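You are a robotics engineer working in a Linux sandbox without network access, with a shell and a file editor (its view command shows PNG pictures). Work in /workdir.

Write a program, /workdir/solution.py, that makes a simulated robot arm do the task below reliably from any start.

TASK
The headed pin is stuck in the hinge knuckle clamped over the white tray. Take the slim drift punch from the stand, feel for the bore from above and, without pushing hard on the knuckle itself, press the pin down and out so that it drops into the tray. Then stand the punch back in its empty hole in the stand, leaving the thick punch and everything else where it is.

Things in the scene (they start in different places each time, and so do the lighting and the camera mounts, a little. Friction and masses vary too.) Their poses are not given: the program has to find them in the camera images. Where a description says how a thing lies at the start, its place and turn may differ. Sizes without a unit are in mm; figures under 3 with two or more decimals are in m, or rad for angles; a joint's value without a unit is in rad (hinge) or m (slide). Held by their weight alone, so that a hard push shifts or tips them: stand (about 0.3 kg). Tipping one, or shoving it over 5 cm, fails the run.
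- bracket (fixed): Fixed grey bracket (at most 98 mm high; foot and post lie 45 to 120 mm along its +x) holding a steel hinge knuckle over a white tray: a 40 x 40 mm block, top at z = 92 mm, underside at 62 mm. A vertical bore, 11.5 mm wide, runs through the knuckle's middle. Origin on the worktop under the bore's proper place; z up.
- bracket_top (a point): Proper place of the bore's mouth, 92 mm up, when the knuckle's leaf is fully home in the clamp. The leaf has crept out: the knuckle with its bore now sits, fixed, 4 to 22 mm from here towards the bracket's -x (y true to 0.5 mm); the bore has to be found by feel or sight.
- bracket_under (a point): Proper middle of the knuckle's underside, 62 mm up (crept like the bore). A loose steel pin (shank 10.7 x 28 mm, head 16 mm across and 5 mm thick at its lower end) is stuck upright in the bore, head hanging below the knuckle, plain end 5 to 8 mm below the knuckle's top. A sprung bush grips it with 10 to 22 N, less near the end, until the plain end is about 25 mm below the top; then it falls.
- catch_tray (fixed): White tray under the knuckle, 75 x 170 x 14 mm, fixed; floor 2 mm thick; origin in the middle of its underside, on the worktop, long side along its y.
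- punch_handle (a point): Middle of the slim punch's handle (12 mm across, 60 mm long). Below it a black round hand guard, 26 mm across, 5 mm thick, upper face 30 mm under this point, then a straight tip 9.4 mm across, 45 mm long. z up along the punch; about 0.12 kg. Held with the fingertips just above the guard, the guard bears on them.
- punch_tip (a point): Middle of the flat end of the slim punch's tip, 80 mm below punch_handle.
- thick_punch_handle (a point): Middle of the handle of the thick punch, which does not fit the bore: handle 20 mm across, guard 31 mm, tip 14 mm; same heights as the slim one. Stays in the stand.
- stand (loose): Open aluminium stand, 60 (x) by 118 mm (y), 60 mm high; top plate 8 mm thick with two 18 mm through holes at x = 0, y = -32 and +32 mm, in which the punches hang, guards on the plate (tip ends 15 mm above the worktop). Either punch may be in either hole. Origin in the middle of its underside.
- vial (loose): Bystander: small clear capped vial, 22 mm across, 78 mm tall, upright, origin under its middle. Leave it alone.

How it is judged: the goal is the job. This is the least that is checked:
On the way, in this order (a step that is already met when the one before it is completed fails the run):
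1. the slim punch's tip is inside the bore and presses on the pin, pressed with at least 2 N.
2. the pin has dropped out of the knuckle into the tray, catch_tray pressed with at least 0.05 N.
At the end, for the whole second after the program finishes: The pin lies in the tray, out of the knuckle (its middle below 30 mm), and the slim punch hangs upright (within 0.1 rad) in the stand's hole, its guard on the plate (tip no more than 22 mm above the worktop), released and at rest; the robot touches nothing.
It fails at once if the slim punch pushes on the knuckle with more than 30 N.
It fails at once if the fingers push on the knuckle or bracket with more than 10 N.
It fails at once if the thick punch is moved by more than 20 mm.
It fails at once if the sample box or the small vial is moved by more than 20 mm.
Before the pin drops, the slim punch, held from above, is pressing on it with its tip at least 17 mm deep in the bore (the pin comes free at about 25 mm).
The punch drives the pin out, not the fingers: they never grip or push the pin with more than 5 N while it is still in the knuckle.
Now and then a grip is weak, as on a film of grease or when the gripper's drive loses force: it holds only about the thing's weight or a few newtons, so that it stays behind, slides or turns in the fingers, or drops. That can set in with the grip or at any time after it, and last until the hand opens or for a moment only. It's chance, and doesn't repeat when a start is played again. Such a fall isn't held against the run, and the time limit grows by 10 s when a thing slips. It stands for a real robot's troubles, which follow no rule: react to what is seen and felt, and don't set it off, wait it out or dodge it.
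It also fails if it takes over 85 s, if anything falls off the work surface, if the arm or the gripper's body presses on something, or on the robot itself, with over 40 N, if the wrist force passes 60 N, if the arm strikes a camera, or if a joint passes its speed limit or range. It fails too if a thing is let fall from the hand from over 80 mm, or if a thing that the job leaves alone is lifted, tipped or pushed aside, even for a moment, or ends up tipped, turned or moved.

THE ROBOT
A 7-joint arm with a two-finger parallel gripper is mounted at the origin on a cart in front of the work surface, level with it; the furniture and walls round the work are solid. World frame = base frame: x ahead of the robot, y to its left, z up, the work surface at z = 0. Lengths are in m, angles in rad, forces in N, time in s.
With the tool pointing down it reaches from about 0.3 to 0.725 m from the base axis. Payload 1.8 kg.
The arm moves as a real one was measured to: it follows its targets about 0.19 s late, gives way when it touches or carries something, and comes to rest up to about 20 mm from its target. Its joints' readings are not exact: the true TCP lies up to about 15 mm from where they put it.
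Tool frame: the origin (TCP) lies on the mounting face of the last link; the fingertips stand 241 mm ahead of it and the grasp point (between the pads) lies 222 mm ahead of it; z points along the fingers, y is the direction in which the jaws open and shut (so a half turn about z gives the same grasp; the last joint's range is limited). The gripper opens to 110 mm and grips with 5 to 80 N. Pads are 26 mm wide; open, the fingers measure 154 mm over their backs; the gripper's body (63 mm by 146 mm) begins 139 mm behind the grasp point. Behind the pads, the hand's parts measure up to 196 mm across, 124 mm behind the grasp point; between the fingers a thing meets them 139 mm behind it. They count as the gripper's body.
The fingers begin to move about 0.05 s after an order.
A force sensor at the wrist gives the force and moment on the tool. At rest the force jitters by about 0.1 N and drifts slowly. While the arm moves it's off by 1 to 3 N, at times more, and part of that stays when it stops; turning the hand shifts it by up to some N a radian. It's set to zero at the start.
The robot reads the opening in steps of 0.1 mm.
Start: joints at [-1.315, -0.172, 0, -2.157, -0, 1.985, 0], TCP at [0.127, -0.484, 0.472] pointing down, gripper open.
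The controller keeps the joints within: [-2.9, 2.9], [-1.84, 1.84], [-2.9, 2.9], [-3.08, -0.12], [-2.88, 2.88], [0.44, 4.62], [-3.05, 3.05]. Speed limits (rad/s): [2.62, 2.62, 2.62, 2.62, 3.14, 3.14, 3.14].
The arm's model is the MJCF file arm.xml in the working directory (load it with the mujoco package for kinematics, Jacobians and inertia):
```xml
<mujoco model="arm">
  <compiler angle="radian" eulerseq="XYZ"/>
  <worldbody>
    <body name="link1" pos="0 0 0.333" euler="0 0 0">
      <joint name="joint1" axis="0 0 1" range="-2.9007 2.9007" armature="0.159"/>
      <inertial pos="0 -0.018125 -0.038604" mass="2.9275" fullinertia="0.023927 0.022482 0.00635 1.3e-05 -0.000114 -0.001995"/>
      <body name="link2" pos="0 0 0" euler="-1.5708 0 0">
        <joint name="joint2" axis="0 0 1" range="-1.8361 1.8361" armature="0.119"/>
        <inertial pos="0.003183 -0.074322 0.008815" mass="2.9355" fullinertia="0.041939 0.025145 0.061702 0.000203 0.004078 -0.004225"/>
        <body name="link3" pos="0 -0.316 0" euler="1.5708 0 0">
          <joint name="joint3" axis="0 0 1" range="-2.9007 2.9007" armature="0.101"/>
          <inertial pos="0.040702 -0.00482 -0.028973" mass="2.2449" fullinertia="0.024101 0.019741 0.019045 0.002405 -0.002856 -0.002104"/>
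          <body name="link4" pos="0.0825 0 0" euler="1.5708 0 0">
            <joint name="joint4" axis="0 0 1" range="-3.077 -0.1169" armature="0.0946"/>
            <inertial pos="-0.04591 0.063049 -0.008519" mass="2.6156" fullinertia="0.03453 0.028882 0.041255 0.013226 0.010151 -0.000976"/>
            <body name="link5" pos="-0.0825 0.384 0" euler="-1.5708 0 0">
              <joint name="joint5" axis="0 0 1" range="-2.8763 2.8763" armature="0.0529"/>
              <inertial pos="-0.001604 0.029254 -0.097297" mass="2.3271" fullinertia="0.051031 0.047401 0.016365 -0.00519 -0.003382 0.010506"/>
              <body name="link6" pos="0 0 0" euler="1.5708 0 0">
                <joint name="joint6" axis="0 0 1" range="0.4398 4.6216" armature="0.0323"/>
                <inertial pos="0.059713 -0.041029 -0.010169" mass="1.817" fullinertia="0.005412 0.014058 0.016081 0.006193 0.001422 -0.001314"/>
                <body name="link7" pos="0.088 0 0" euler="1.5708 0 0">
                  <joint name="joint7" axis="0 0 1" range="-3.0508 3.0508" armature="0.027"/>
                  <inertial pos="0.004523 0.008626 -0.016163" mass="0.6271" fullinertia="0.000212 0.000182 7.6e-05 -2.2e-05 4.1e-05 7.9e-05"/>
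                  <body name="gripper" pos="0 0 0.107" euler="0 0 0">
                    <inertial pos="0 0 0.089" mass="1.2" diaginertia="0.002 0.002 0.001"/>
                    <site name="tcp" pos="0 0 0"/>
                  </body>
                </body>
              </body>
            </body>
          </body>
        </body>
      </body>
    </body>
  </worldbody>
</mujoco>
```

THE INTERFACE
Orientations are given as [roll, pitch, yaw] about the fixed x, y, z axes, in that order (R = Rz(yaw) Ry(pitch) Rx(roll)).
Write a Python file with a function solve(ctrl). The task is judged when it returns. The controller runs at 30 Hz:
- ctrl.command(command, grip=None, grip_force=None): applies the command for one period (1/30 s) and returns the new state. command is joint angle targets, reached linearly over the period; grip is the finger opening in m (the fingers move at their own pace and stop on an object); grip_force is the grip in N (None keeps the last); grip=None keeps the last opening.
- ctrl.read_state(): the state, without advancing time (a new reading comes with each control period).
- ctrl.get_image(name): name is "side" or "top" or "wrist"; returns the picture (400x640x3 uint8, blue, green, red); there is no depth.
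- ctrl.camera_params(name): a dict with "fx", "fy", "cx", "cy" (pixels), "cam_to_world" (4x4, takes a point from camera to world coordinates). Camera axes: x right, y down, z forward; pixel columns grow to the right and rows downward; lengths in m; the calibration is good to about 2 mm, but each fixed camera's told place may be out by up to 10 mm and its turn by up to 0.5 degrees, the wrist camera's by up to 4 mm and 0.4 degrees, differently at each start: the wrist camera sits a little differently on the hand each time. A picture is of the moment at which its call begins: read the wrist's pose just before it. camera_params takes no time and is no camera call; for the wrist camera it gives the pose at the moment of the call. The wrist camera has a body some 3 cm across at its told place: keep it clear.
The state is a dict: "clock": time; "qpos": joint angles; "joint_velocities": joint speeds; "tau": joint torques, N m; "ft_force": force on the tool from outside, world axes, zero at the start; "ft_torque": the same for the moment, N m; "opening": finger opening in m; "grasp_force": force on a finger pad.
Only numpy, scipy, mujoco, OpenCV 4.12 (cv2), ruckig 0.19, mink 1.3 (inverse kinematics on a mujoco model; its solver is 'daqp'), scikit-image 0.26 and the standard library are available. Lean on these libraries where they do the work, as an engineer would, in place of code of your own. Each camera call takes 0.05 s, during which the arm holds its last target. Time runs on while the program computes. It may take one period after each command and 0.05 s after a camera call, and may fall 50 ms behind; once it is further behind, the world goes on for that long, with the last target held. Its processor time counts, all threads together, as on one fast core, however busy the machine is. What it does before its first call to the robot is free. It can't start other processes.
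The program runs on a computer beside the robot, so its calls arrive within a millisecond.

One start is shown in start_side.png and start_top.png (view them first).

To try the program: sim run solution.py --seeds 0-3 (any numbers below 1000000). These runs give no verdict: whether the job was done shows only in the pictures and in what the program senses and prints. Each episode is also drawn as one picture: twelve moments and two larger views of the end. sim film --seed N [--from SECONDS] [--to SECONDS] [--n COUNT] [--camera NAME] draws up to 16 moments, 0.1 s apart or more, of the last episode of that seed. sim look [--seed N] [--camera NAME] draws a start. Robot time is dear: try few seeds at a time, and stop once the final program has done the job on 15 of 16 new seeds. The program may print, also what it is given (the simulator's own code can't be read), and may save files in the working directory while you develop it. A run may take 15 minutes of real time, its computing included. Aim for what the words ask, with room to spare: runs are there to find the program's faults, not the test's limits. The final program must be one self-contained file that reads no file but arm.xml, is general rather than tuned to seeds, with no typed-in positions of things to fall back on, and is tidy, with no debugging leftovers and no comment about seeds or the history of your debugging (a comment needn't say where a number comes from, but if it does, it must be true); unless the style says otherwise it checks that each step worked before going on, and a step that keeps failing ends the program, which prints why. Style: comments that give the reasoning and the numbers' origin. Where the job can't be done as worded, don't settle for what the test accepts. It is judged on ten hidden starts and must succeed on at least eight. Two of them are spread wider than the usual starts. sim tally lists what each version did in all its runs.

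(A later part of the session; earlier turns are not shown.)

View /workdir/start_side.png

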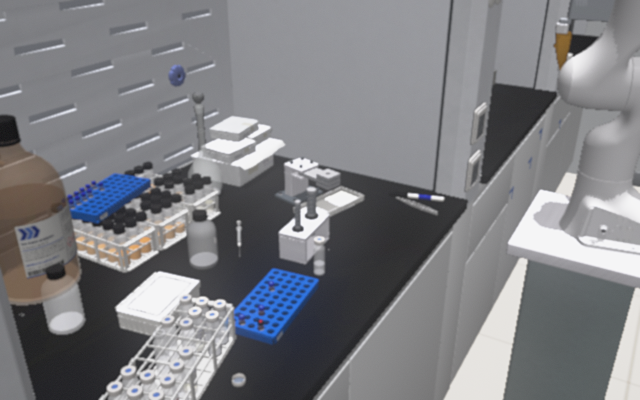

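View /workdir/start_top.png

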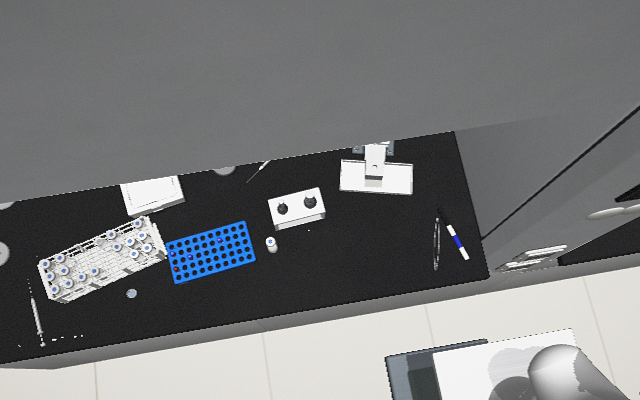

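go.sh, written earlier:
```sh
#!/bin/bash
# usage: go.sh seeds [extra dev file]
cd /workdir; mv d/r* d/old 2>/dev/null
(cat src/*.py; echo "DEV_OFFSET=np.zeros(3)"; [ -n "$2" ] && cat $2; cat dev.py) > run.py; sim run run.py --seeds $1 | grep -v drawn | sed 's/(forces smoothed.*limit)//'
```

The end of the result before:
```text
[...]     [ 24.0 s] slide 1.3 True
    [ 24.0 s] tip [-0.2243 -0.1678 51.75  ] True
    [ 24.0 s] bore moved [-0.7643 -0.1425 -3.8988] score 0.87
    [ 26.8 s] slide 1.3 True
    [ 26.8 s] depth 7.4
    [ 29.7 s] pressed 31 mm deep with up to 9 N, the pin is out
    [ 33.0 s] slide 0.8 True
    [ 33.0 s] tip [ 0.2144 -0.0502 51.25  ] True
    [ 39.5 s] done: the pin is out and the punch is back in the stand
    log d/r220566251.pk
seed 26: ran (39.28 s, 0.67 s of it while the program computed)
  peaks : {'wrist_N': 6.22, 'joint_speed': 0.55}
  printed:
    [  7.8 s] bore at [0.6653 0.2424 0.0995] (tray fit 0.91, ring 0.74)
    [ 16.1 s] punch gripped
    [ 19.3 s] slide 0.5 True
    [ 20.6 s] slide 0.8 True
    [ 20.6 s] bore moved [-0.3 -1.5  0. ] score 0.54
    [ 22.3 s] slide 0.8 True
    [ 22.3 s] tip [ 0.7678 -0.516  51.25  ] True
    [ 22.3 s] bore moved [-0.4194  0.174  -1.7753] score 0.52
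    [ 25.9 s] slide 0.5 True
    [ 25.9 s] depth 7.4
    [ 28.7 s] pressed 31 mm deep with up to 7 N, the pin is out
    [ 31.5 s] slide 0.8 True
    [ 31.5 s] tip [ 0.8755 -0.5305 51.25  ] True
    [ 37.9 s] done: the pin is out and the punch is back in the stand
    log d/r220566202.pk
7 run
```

```bash
cd /workdir; cat src/d_job.py; cat > x3.py <<'E'
# test only: interferes with the grip orders to exercise the recovery branches
def _inject(ctrl,mode):
    orig=ctrl.command;S=dict(t0=None,n=0,gripped=False,deep=False,done=False);kin=Arm(ctrl)
    def command(q,g=None,f=None):
        s=ctrl.read_state();p=kin.kinematics(s['qpos'])[0];held=g==0.0 and s['grasp_force']>20
        if held and S['t0'] is None and not S['done']:
            if not S['gripped']:S['gripped']=True;S['p0']=p
            far=np.linalg.norm((p-S['p0'])[:2])
            if far>.05 and p[2]<.125:S['deep']=True
            if {'stay':p[2]>S['p0'][2]+.003,'bore':S['deep'] and p[2]>.128,'slide':far>.04,'weak':far>.05 and p[2]<.14}[mode]:S['t0']=s['clock'];print('INJECT',mode,s['clock'])
        if S['t0'] is not None and not S['done']:
            S['n']+=1
            if mode=='weak':
                if g>0:S['done']=True
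                else:f=12
            elif S['n']<={'stay':22,'bore':22,'slide':2}[mode]:g=.014
            else:S['done']=True
        return orig(q,g,f)
    ctrl.command=command
_s0=solve
def solve(ctrl):
    _inject(ctrl,MODE);_s0(ctrl)
E
i=30; for m in stay bore slide weak; do (cat x3.py; echo "MODE='$m'") > x4.py; ./go.sh $i x4.py | grep -v "bore moved"; i=$((i+1)); done
```

```text


class Slipped(Exception):
    """The punch has moved too far in the fingers and must be gripped afresh."""


class Dropped(Exception):
    """The fingers have closed on nothing."""


def swivel_for(place):
    """Joint 3 angle that keeps the forearm off the front edge of the hood's side wall.

    With the elbow up, the forearm lies over the line from the base to place. It is swung
    away if that line passes within 0.1 m of the edge. By the arm's model this gains 40 to
    65 mm at full reach and nothing within 0.52 m, where the upper arm stands upright.
    """
    gap = place[1] * WALL_EDGE[0] / place[0] - WALL_EDGE[1]
    return -0.8 * np.interp(gap, [0.06, 0.1], [1, 0]) * np.interp(np.hypot(*place[:2]), [0.52, 0.57], [0, 1])


class Job:
    GRIP_FORCE, MAX_GRIP_FORCE = 50.0, 80.0
    OPEN = 0.04  # leaves 14 mm on either side of the handle
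    SEATED_LENGTH = GUARD_THICKNESS + TIP_LENGTH  # fingertips to tip, guard against them
    ALL_YAWS = np.radians(np.arange(-90, 90, 6))

    def __init__(self, ctrl):
        self.ctrl = ctrl
        self.arm = Arm(ctrl)
        self.camera_shift = np.zeros(3)
        self.stand = self.stand_yaw = self.hole = self.hole_side = None
        self.bore = self.bore_yaw = self.work_rot = None
        self.pin_out = False
        # The punch in the hand: its tip in the tool frame, from between the fingertips,
        # and how far it has slid since it was gripped.
        self.tip, self.slide, self.guard_when_gripped = None, 0.0, None

    def say(self, text):
        print(f"[{self.arm.state['clock']:5.1f} s] {text}")

    # ---- looking

    def look(self, camera="wrist"):
        params = self.ctrl.camera_params(camera)
        return View(self.ctrl.get_image(camera), params, self.camera_shift * (camera == "wrist"))

    def camera_offset(self):
        """From the fingertips to the wrist camera, in the tool frame."""
        pos, rot = self.arm.pose()
        return (np.array(self.ctrl.camera_params("wrist")["cam_to_world"])[:3, 3] - pos) @ rot

    def look_down_on(self, spot, height):
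        """Picture from straight above spot, where side faces do not blur the outlines.

        The camera is turned to the far side of the hand; turned sideways it would put the
        hand 75 mm nearer to the hood's side wall.
        """
        rot = pointing_down(0)
        self.arm.move(np.r_[(spot - rot @ self.camera_offset())[:2], height], rot, swivel=swivel_for(spot))
        self.arm.settle(0.002)
        return self.look()

    def enter_hood(self):
        """Swing round the hood's side wall."""
        arm = self.arm
        # Folded like this the hand is 0.14 m from the base axis and its camera 0.23 m.
        folded = np.array([-1.29, 0, -2.52, 0, 1.23, 0])
        arm.move_joints(np.r_[arm.refs[-1][0], folded])
        arm.move_joints(np.r_[0.9, folded])
        # From here the wrist camera sees the reachable part of the hood's floor, and the
        # arm stays under the sash (about 0.75 m up, judged from the top camera).
        elbow_up = np.array([0.6, 0, 0, -2.2, 0, 2.0, 0.6])
        arm.move_joints(arm.ik(np.array([0.49, 0.28, 0.27]), pointing_down(0), elbow_up))
        arm.settle(0.002)

    def survey(self):
        """Find the stand and the bore."""
        arm = self.arm
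        score, self.stand, self.stand_yaw = find_pattern(
            self.look("top"), STAND_TOP, stand_pattern, self.ALL_YAWS)
        if score < 0.35:
            raise Failure("the stand is not in the top camera's picture")
        self.enter_hood()
        self.camera_shift = camera_shift(self.look(), *arm.pose(), arm.state["opening"])
        arm.grip = self.OPEN
        # The sash can hide the bracket from the top camera, so the wrist camera finds it.
        score, tray, yaw = find_pattern(self.look(), TRAY_TOP, tray_pattern, self.ALL_YAWS)
        if score < 0.45:
            raise Failure("the tray is not in the wrist camera's picture")
        self.locate_bore(tray, yaw)

    def locate_bore(self, tray, yaw):
        # A second and third try see the knuckle from elsewhere, with other shadows.
        for aside in (0.0, 0.025, -0.025):
            view = self.look_down_on(tray + [aside, 0, 0], 0.16)
            _, tray, yaw = find_pattern(view, TRAY_TOP, tray_pattern, yaw + np.radians([-6, -3, 0, 3, 6]), tray)
            rim, self.bore_yaw, share = fit_rectangle(view, TRAY_SIZE, tray, yaw)
            self.bore, score = find_bore(view, rim + (KNUCKLE_TOP - TRAY_TOP) * UP, self.bore_yaw, 0.03)
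            self.say(f"bore at {self.bore.round(4)} (tray fit {share:.2f}, ring {score:.2f})")
            if share > 0.5 and score > 0.3:
                return
        raise Failure("the bore cannot be made out")

    def locate_stand(self, height=0.16):
        """Measure the stand from above; returns the picture."""
        for _ in range(3):
            view = self.look_down_on(self.stand, height)
            yaws = self.stand_yaw + np.radians([-12, -6, 0, 6, 12])
            _, place, yaw = find_pattern(view, STAND_TOP, stand_pattern, yaws, self.stand)
            self.stand, self.stand_yaw, share = fit_rectangle(view, STAND_SIZE, place, yaw)
            if share > 0.6 and np.linalg.norm((view.origin - self.stand)[:2]) < STAND_SIZE[0] / 2:
                return view
        raise Failure("the stand cannot be made out")

    def hole_at(self, side):
        return self.stand + rot_z(self.stand_yaw) @ [0, side * HOLE_OFFSET, 0]

    def slim_guard_on(self, view, mouth):
        """Middle of the upper face of the slim punch's guard if it lies on mouth, else None."""
        centre, radius, share = fit_guard(view, mouth + GUARD_THICKNESS / 2 * UP)
        if share > 0.5 and abs(radius - SLIM_GUARD_R) < (THICK_GUARD_R - SLIM_GUARD_R) / 2:
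            return centre + GUARD_THICKNESS / 2 * UP
        return None

    def find_slim_punch(self):
        for height in (0.16, 0.19):
            view = self.locate_stand(height)
            sides = [side for side in (-1, 1) if self.slim_guard_on(view, self.hole_at(side)) is not None]
            if len(sides) == 1:
                self.hole_side = sides[0]
                self.hole = self.hole_at(self.hole_side)
                # One hand yaw for all the work: jaws across the stand, clear of the thick
                # punch, and the camera on the side away from the wall.
                self.work_rot = pointing_down((self.stand_yaw + np.pi / 2) % np.pi)
                return self.slim_guard_on(view, self.hole)
        raise Failure("cannot tell which punch is the slim one")

    # ---- holding the punch

    @property
    def carry_height(self):
        """The tip then clears the thick punch by 40 mm, and the bracket even if the whole handle slides."""
        return self.stand[2] + GUARD_THICKNESS + HANDLE_LENGTH + self.SEATED_LENGTH + 0.04

    def rise(self, height, speed=0.15):
        if height > self.arm.goal[2] + 0.001:
            self.arm.move(np.r_[self.arm.goal[:2], height], speed=speed)

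    def watch_grip(self):
        """Runs every period while the punch is held."""
        state = self.arm.state
        # The pads give, so that the 12 mm handle reads 7 to 9 mm when gripped.
        if state["opening"] < 0.003:
            self.arm.watchdog = None
            raise Dropped
        if self.grip_is_weak() and self.arm.grip_force < self.MAX_GRIP_FORCE:
            self.say(f"the grip has weakened to {state['grasp_force']:.0f} N, squeezing harder")
            self.arm.grip_force = self.MAX_GRIP_FORCE

    def grip_is_weak(self):
        return self.arm.state["grasp_force"] < 0.8 * self.arm.grip_force

    def let_go(self):
        self.arm.watchdog = None
        self.arm.set_grip(self.OPEN)

    def pick(self, guard):
        """Grip the upright punch with the fingertips just above its guard."""
        arm = self.arm
        clear = guard[2] + HANDLE_LENGTH + 0.02
        self.rise(clear)
        arm.move(np.r_[guard[:2], arm.goal[2]], self.work_rot, swivel=swivel_for(guard))
        arm.move(np.r_[guard[:2], clear])
        arm.settle(0.001)
        # Seen from nearly the gripping pose, most of the joint readings' error drops out.
        closer = self.slim_guard_on(self.look(), guard - GUARD_THICKNESS * UP)
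        if closer is None:
            self.say("no clear close view of the guard, going by the earlier one")
        else:
            if np.linalg.norm(guard - self.hole) < SLIM_GUARD_R:
                self.hole = self.hole + closer - guard
            guard = closer
        arm.move(guard + 0.01 * UP, speed=0.12)
        # At 17 mm the fingers clear the handle but land on the guard, which gives its height.
        arm.set_grip(0.017)
        arm.settle()
        arm.tare()
        if not arm.touch_down(0.018):
            raise Failure("the fingertips did not meet the punch's guard")
        arm.move(arm.goal + 0.0005 * UP)
        arm.settle()
        for _ in range(3):
            arm.set_grip(0.0, self.GRIP_FORCE)
            if arm.state["opening"] > 0.003 and not self.grip_is_weak():
                break
            self.say("poor grip, closing again")
            self.let_go()
        else:
            raise Failure("cannot get a grip on the punch")
        self.tip, self.slide = np.array([0, 0, self.SEATED_LENGTH + 0.0005]), 0.0
        self.guard_when_gripped = find_held_guard(self.look(), arm.pos) or 0.0
        # What the guard seems to be too low by is really an offset towards the camera.
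        offset = self.camera_offset()
        self.tip[0] = self.guard_when_gripped * (offset[0] - SLIM_GUARD_R) / -offset[2]
        arm.watchdog = self.watch_grip
        self.say("punch gripped")

    def measure_slide(self, view):
        guard = find_held_guard(view, self.arm.pos)
        if guard is not None:
            slide = guard - self.guard_when_gripped
            self.tip[2] += slide - self.slide
            self.slide = slide
        self.say(f"slide {self.slide*1e3:.1f} {guard is not None}")  # DEV

    def measure_tip(self, view):
        pos, rot = self.arm.pose()
        tip = find_tip(view, pos + rot @ (self.tip * [1, 0, 1]), rot)
        if tip is not None:
            self.tip[:2] = ((tip - pos) @ rot)[:2]
        self.say(f"tip {self.tip*1e3} {tip is not None}")  # DEV

    def tip_place(self):
        pos, rot = self.arm.pose()
        return pos + rot @ self.tip

    def lift(self):
        self.rise(self.carry_height + max(self.slide, 0))

    def carry_over(self, spot):
        """Carry the punch to where the camera sees it against the light surface at spot."""
        arm = self.arm
        self.lift()
        sight = arm.goal_rot @ self.camera_offset()
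        tip_height = arm.goal[2] - self.SEATED_LENGTH - spot[2]
        place = spot + sight * tip_height / (sight[2] + self.SEATED_LENGTH)
        arm.move(np.r_[place[:2], arm.goal[2]], swivel=swivel_for(spot))
        arm.settle(0.002)
        view = self.look()
        self.measure_slide(view)
        return view

    def tip_to(self, place, speed=0.15):
        self.arm.move(place - self.arm.goal_rot @ self.tip, speed=speed)

    # ---- driving the pin out

    def check_slide(self):
        """With up to 8 mm of slide the guard still stays off the knuckle at full depth."""
        if not -0.005 < self.slide < 0.008:
            raise Slipped

    def sight_bore(self):
        """Touch the knuckle 13 mm behind the bore and return the place of the bore's mouth.

        Tip and bore are then on one level and in one picture, so the errors of the camera
        and of the joint readings hardly affect the step from one to the other.
        """
        arm = self.arm
        behind = -0.013 * arm.goal_rot[:, 0]
        self.tip_to(self.bore + behind + 0.012 * UP)
        arm.settle(0.001)
        arm.tare()
        view = self.look()
        self.measure_slide(view)
        self.check_slide()
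        self.bore = self.refine_bore(view, self.bore[2], 0.007)
        self.tip_to(self.bore + behind + 0.01 * UP, speed=0.03)
        if not arm.touch_down(0.02):
            raise Failure("the knuckle is not where it was seen")
        arm.hold(0.2, integrate=False)
        view = self.look()
        self.measure_slide(view)
        self.check_slide()
        self.measure_tip(view)
        return self.refine_bore(view, self.tip_place()[2], 0.003) + DEV_OFFSET

    def refine_bore(self, view, level, reach):
        guess = view.on_level(view.project(self.bore), level)
        bore, score = find_bore(view, guess, self.bore_yaw, reach)
        self.say(f"bore moved {(bore-self.bore)*1e3} score {score:.2f}")  # DEV
        return bore if score > 0.2 else np.r_[self.bore[:2], level]

    def enter_bore(self, mouth):
        """Put the tip into the bore, on the pin; returns whether it is there."""
        arm = self.arm
        self.rise(arm.goal[2] + 0.003)
        self.tip_to(mouth + 0.003 * UP, speed=0.03)
        arm.settle(0.0003)
        arm.tare()
        arm.touch_down(0.014, speed=0.008)
        # The pin's end is at least 5 mm down, so 3 mm tells it from the rim.
        if mouth[2] - self.tip_place()[2] < 0.003:
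            self.say("on the rim, feeling for the bore")
            if self.feel_for_bore():
                arm.touch_down(0.01, speed=0.008)
        # A punch sliding up in the fingers would also let the hand sink.
        self.measure_slide(self.look())
        self.say(f"depth {1e3*(mouth[2] - self.tip_place()[2]):.1f}")  # DEV
        return mouth[2] - self.tip_place()[2] > 0.003

    def feel_for_bore(self):
        """Slide the tip over the knuckle in a spiral until it sinks."""
        arm = self.arm
        centre = arm.pos
        # The tip has 2.1 mm of play in the bore, so turns 1.3 mm apart cannot miss it.
        # 5 N is enough to overcome the joints' friction, about 3 N at the tip.
        pitch, speed, wanted = 0.0013, 0.005, 5.0
        angle, push, level = 0.0, 2.0, centre[2]
        while (radius := pitch * angle / (2 * np.pi)) < 0.0045:
            angle += speed * DT / max(radius, 0.001)
            push = np.clip(push + 2 * DT * (wanted - arm.force[2]), 0, 10)
            level += DT * (arm.pos[2] - level)
            arm.step_to([centre[0] + radius * np.cos(angle), centre[1] + radius * np.sin(angle), level], push=push)
            if arm.pos[2] < centre[2] - 0.0015 or np.linalg.norm(arm.force[:2]) > 10:
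                break
        arm.give_up_lead()
        return arm.pos[2] < centre[2] - 0.0015

    def press_pin(self, mouth):
        """Drive the pin down until it has gone or will go no further."""
        arm = self.arm
        # The pin comes free at about 25 mm. If the punch has slid, the push may seat it again.
        bottom = mouth[2] + self.tip[2] - max(self.slide, 0) - 0.030
        load, peak, stalled = 0.0, 0.0, 0
        while arm.pos[2] > bottom:
            load += 0.4 * (arm.force[2] - load)
            peak = max(peak, load)
            # The pin needs at most 22 N; at 27 N it is something else that resists.
            stalled += load > 27
            if stalled > 3 or arm.goal[2] < bottom - 0.0035:
                break
            # The felt load is fed forward and the reference leads by at most 4 mm, so there
            # is little stored in the arm's spring when the pin lets go. Sideways the hand yields.
            goal = arm.goal + np.r_[0.0004 * DT * arm.force[:2], 0]
            goal[2] = max(goal[2] - 0.009 * DT, arm.pos[2] - 0.004)
            arm.step_to(goal, push=np.clip(0.85 * load, 0, 24), integrate=False)
        depth = mouth[2] - self.tip_place()[2]
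        arm.give_up_lead()
        self.pin_out = arm.pos[2] < bottom + 0.002 and load < 4
        self.say(f"pressed {depth * 1000:.0f} mm deep with up to {peak:.0f} N, "
                 + ("the pin is out" if self.pin_out else "the pin is still in"))

    def drive_pin(self):
        self.lift()
        if self.grip_is_weak():
            raise Slipped
        self.carry_over(self.bore - 0.008 * self.work_rot[:, 0])
        self.check_slide()
        for _ in range(3):
            mouth = self.sight_bore()
            if self.enter_bore(mouth):
                self.press_pin(mouth)
            if self.pin_out:
                return
            self.rise(self.bore[2] + self.tip[2] + 0.015, speed=0.06)
            if self.grip_is_weak():
                raise Slipped
        self.put_back()
        raise Failure("the pin would not come out")

    def hang_in_knuckle(self):
        """Set the punch down in the empty bore; returns the place of its guard."""
        self.arm.touch_down(0.02)
        self.let_go()
        return self.bore + GUARD_THICKNESS * UP

    # ---- putting the punch back

    def put_back(self):
        """Hang the punch in its hole; returns the place of its guard."""
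        arm = self.arm
        self.measure_tip(self.carry_over((self.hole + 2 * self.stand) / 3))
        # A punch can only turn across the pads, so that is the line along which to try.
        for aside in (0, -0.006, 0.006, -0.012, 0.012):
            self.tip_to(self.hole + aside * arm.goal_rot[:, 0] + (0.012 + 0.2 * abs(self.slide)) * UP)
            arm.settle(0.001)
            arm.tare()
            if not arm.touch_down(0.024 + 0.2 * abs(self.slide), speed=0.025):
                break
            self.say("the tip met the stand's plate")
            self.rise(arm.goal[2] + 0.012)
        else:
            raise Failure("cannot find the stand's hole with the punch")
        arm.move(arm.goal - 0.022 * UP, speed=0.04, stop=lambda: arm.force[2] > 3)
        if not arm.touch_down(0.03):
            self.say("the guard was not felt to land")
        self.let_go()
        self.rise(self.hole[2] + 0.1)
        guard = self.slim_guard_on(self.look(), self.hole)
        if guard is None:
            guard = self.slim_guard_on(self.locate_stand(), self.hole_at(self.hole_side))
        if guard is None:
            raise Dropped
        return guard

    def find_dropped_punch(self):
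        self.say("the punch is lost")
        self.let_go()
        self.rise(self.carry_height)
        places = sorted((self.hole, self.bore), key=lambda place: np.linalg.norm((place - self.arm.pos)[:2]))
        for place in places:
            guard = self.slim_guard_on(self.look_down_on(place, self.carry_height - 0.02), place)
            if guard is not None:
                return guard
        raise Failure("the punch is neither in the stand nor in the knuckle")

    def run(self):
        self.survey()
        guard = self.find_slim_punch()
        for _ in range(5):
            try:
                self.pick(guard)
                if not self.pin_out:
                    try:
                        self.drive_pin()
                    except Slipped:
                        self.say("the grip is unsafe, gripping afresh in the stand")
                    if self.pin_out and self.grip_is_weak():
                        self.say("the grip is unsafe, gripping afresh in the knuckle")
                        guard = self.hang_in_knuckle()
                        continue
                guard = self.put_back()
                if self.pin_out:
                    self.say("done: the pin is out and the punch is back in the stand")
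                    return
            except Dropped:
                guard = self.find_dropped_punch()
        raise Failure("the punch keeps slipping")


def solve(ctrl):
    job = Job(ctrl)
    try:
        job.run()
    except Failure as failure:
        job.say(f"giving up: {failure}")
seed 30: ran (35.96 s, 0.86 s of it while the program computed)
  peaks : {'wrist_N': 3.27, 'joint_speed': 0.55}
  printed:
    [  7.9 s] bore at [0.5609 0.2012 0.0993] (tray fit 0.92, ring 0.91)
    [ 16.7 s] punch gripped
    INJECT stay 17.075
    [ 17.1 s] the grip has weakened to 6 N, squeezing harder
    [ 18.0 s] the punch is lost
    [ 28.4 s] punch gripped
    [ 28.5 s] the grip has weakened to 16 N, squeezing harder
    [ 29.2 s] the punch is lost
    [ 34.6 s] giving up: the punch is neither in the stand nor in the knuckle
    log d/r220933718.pk
1 run
seed 31: ran (49.15 s, 1.05 s of it while the program computed)
  peaks : {'wrist_N': 7.29, 'joint_speed': 0.55}
  printed:
    [  8.0 s] bore at [0.5583 0.1479 0.0974] (tray fit 0.91, ring 0.90)
    [ 16.4 s] punch gripped
    [ 19.8 s] slide 0.3 True
    [ 21.0 s] slide 0.3 True
    [ 22.6 s] slide 0.3 True
    [ 22.6 s] tip [ 0.3414 -0.1149 50.75  ] True
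    [ 25.4 s] slide 0.8 True
    [ 25.4 s] depth 7.7
    [ 28.2 s] pressed 31 mm deep with up to 9 N, the pin is out
    INJECT bore 28.6
    [ 28.7 s] the grip has weakened to 6 N, squeezing harder
    [ 29.5 s] the punch is lost
    [ 38.3 s] punch gripped
    [ 41.5 s] slide -0.5 True
    [ 41.5 s] tip [ 1.7672  0.04   50.    ] True
    [ 47.6 s] done: the pin is out and the punch is back in the stand
    log d/r221055935.pk
1 run
seed 32: ran (57.31 s, 1.04 s of it while the program computed)
  peaks : {'wrist_N': 6.18, 'joint_speed': 0.55}
  printed:
    [  7.9 s] bore at [0.6485 0.2805 0.0985] (tray fit 0.92, ring 0.88)
    [ 16.7 s] punch gripped
    INJECT slide 18.8583
    [ 18.9 s] the grip has weakened to 6 N, squeezing harder
    [ 20.2 s] slide 11.5 True
    [ 20.2 s] the grip is unsafe, gripping afresh in the stand
    [ 22.5 s] slide 11.3 True
    [ 22.5 s] tip [ 1.6245 -0.6033 61.75  ] True
    [ 33.7 s] punch gripped
    [ 37.1 s] slide 1.0 True
    [ 38.4 s] slide 0.8 True
    [ 40.0 s] slide 1.0 True
    [ 40.0 s] tip [ 1.4645 -0.6178 51.5   ] True
    [ 43.5 s] slide 0.8 True
    [ 43.5 s] depth 6.5
    [ 46.3 s] pressed 31 mm deep with up to 8 N, the pin is out
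    [ 49.3 s] slide 1.0 True
    [ 49.3 s] tip [ 1.7185 -0.5727 51.5   ] True
    [ 55.8 s] done: the pin is out and the punch is back in the stand
    log d/r221183595.pk
1 run
seed 33: ran (45.68 s, 0.79 s of it while the program computed)
  peaks : {'wrist_N': 6.78, 'joint_speed': 0.55}
  printed:
    [  7.9 s] bore at [0.639  0.2913 0.0996] (tray fit 0.91, ring 0.90)
    [ 16.6 s] punch gripped
    [ 19.7 s] slide 0.5 True
    [ 21.0 s] slide 0.8 True
    [ 22.6 s] slide 0.3 True
    [ 22.6 s] tip [ 1.4168 -0.5324 50.75  ] True
    [ 25.3 s] slide 0.8 True
    [ 25.3 s] depth 7.1
    INJECT weak 26.0083
    [ 26.0 s] the grip has weakened to 13 N, squeezing harder
    [ 28.1 s] pressed 31 mm deep with up to 8 N, the pin is out
    [ 28.1 s] the grip is unsafe, gripping afresh in the knuckle
    [ 35.0 s] punch gripped
    [ 35.6 s] the grip has weakened to 18 N, squeezing harder
    [ 37.9 s] slide 2.3 True
    [ 37.9 s] tip [ 1.5683 -0.72   52.75  ] True
    [ 44.3 s] done: the pin is out and the punch is back in the stand
    log d/r221291002.pk
1 run
```

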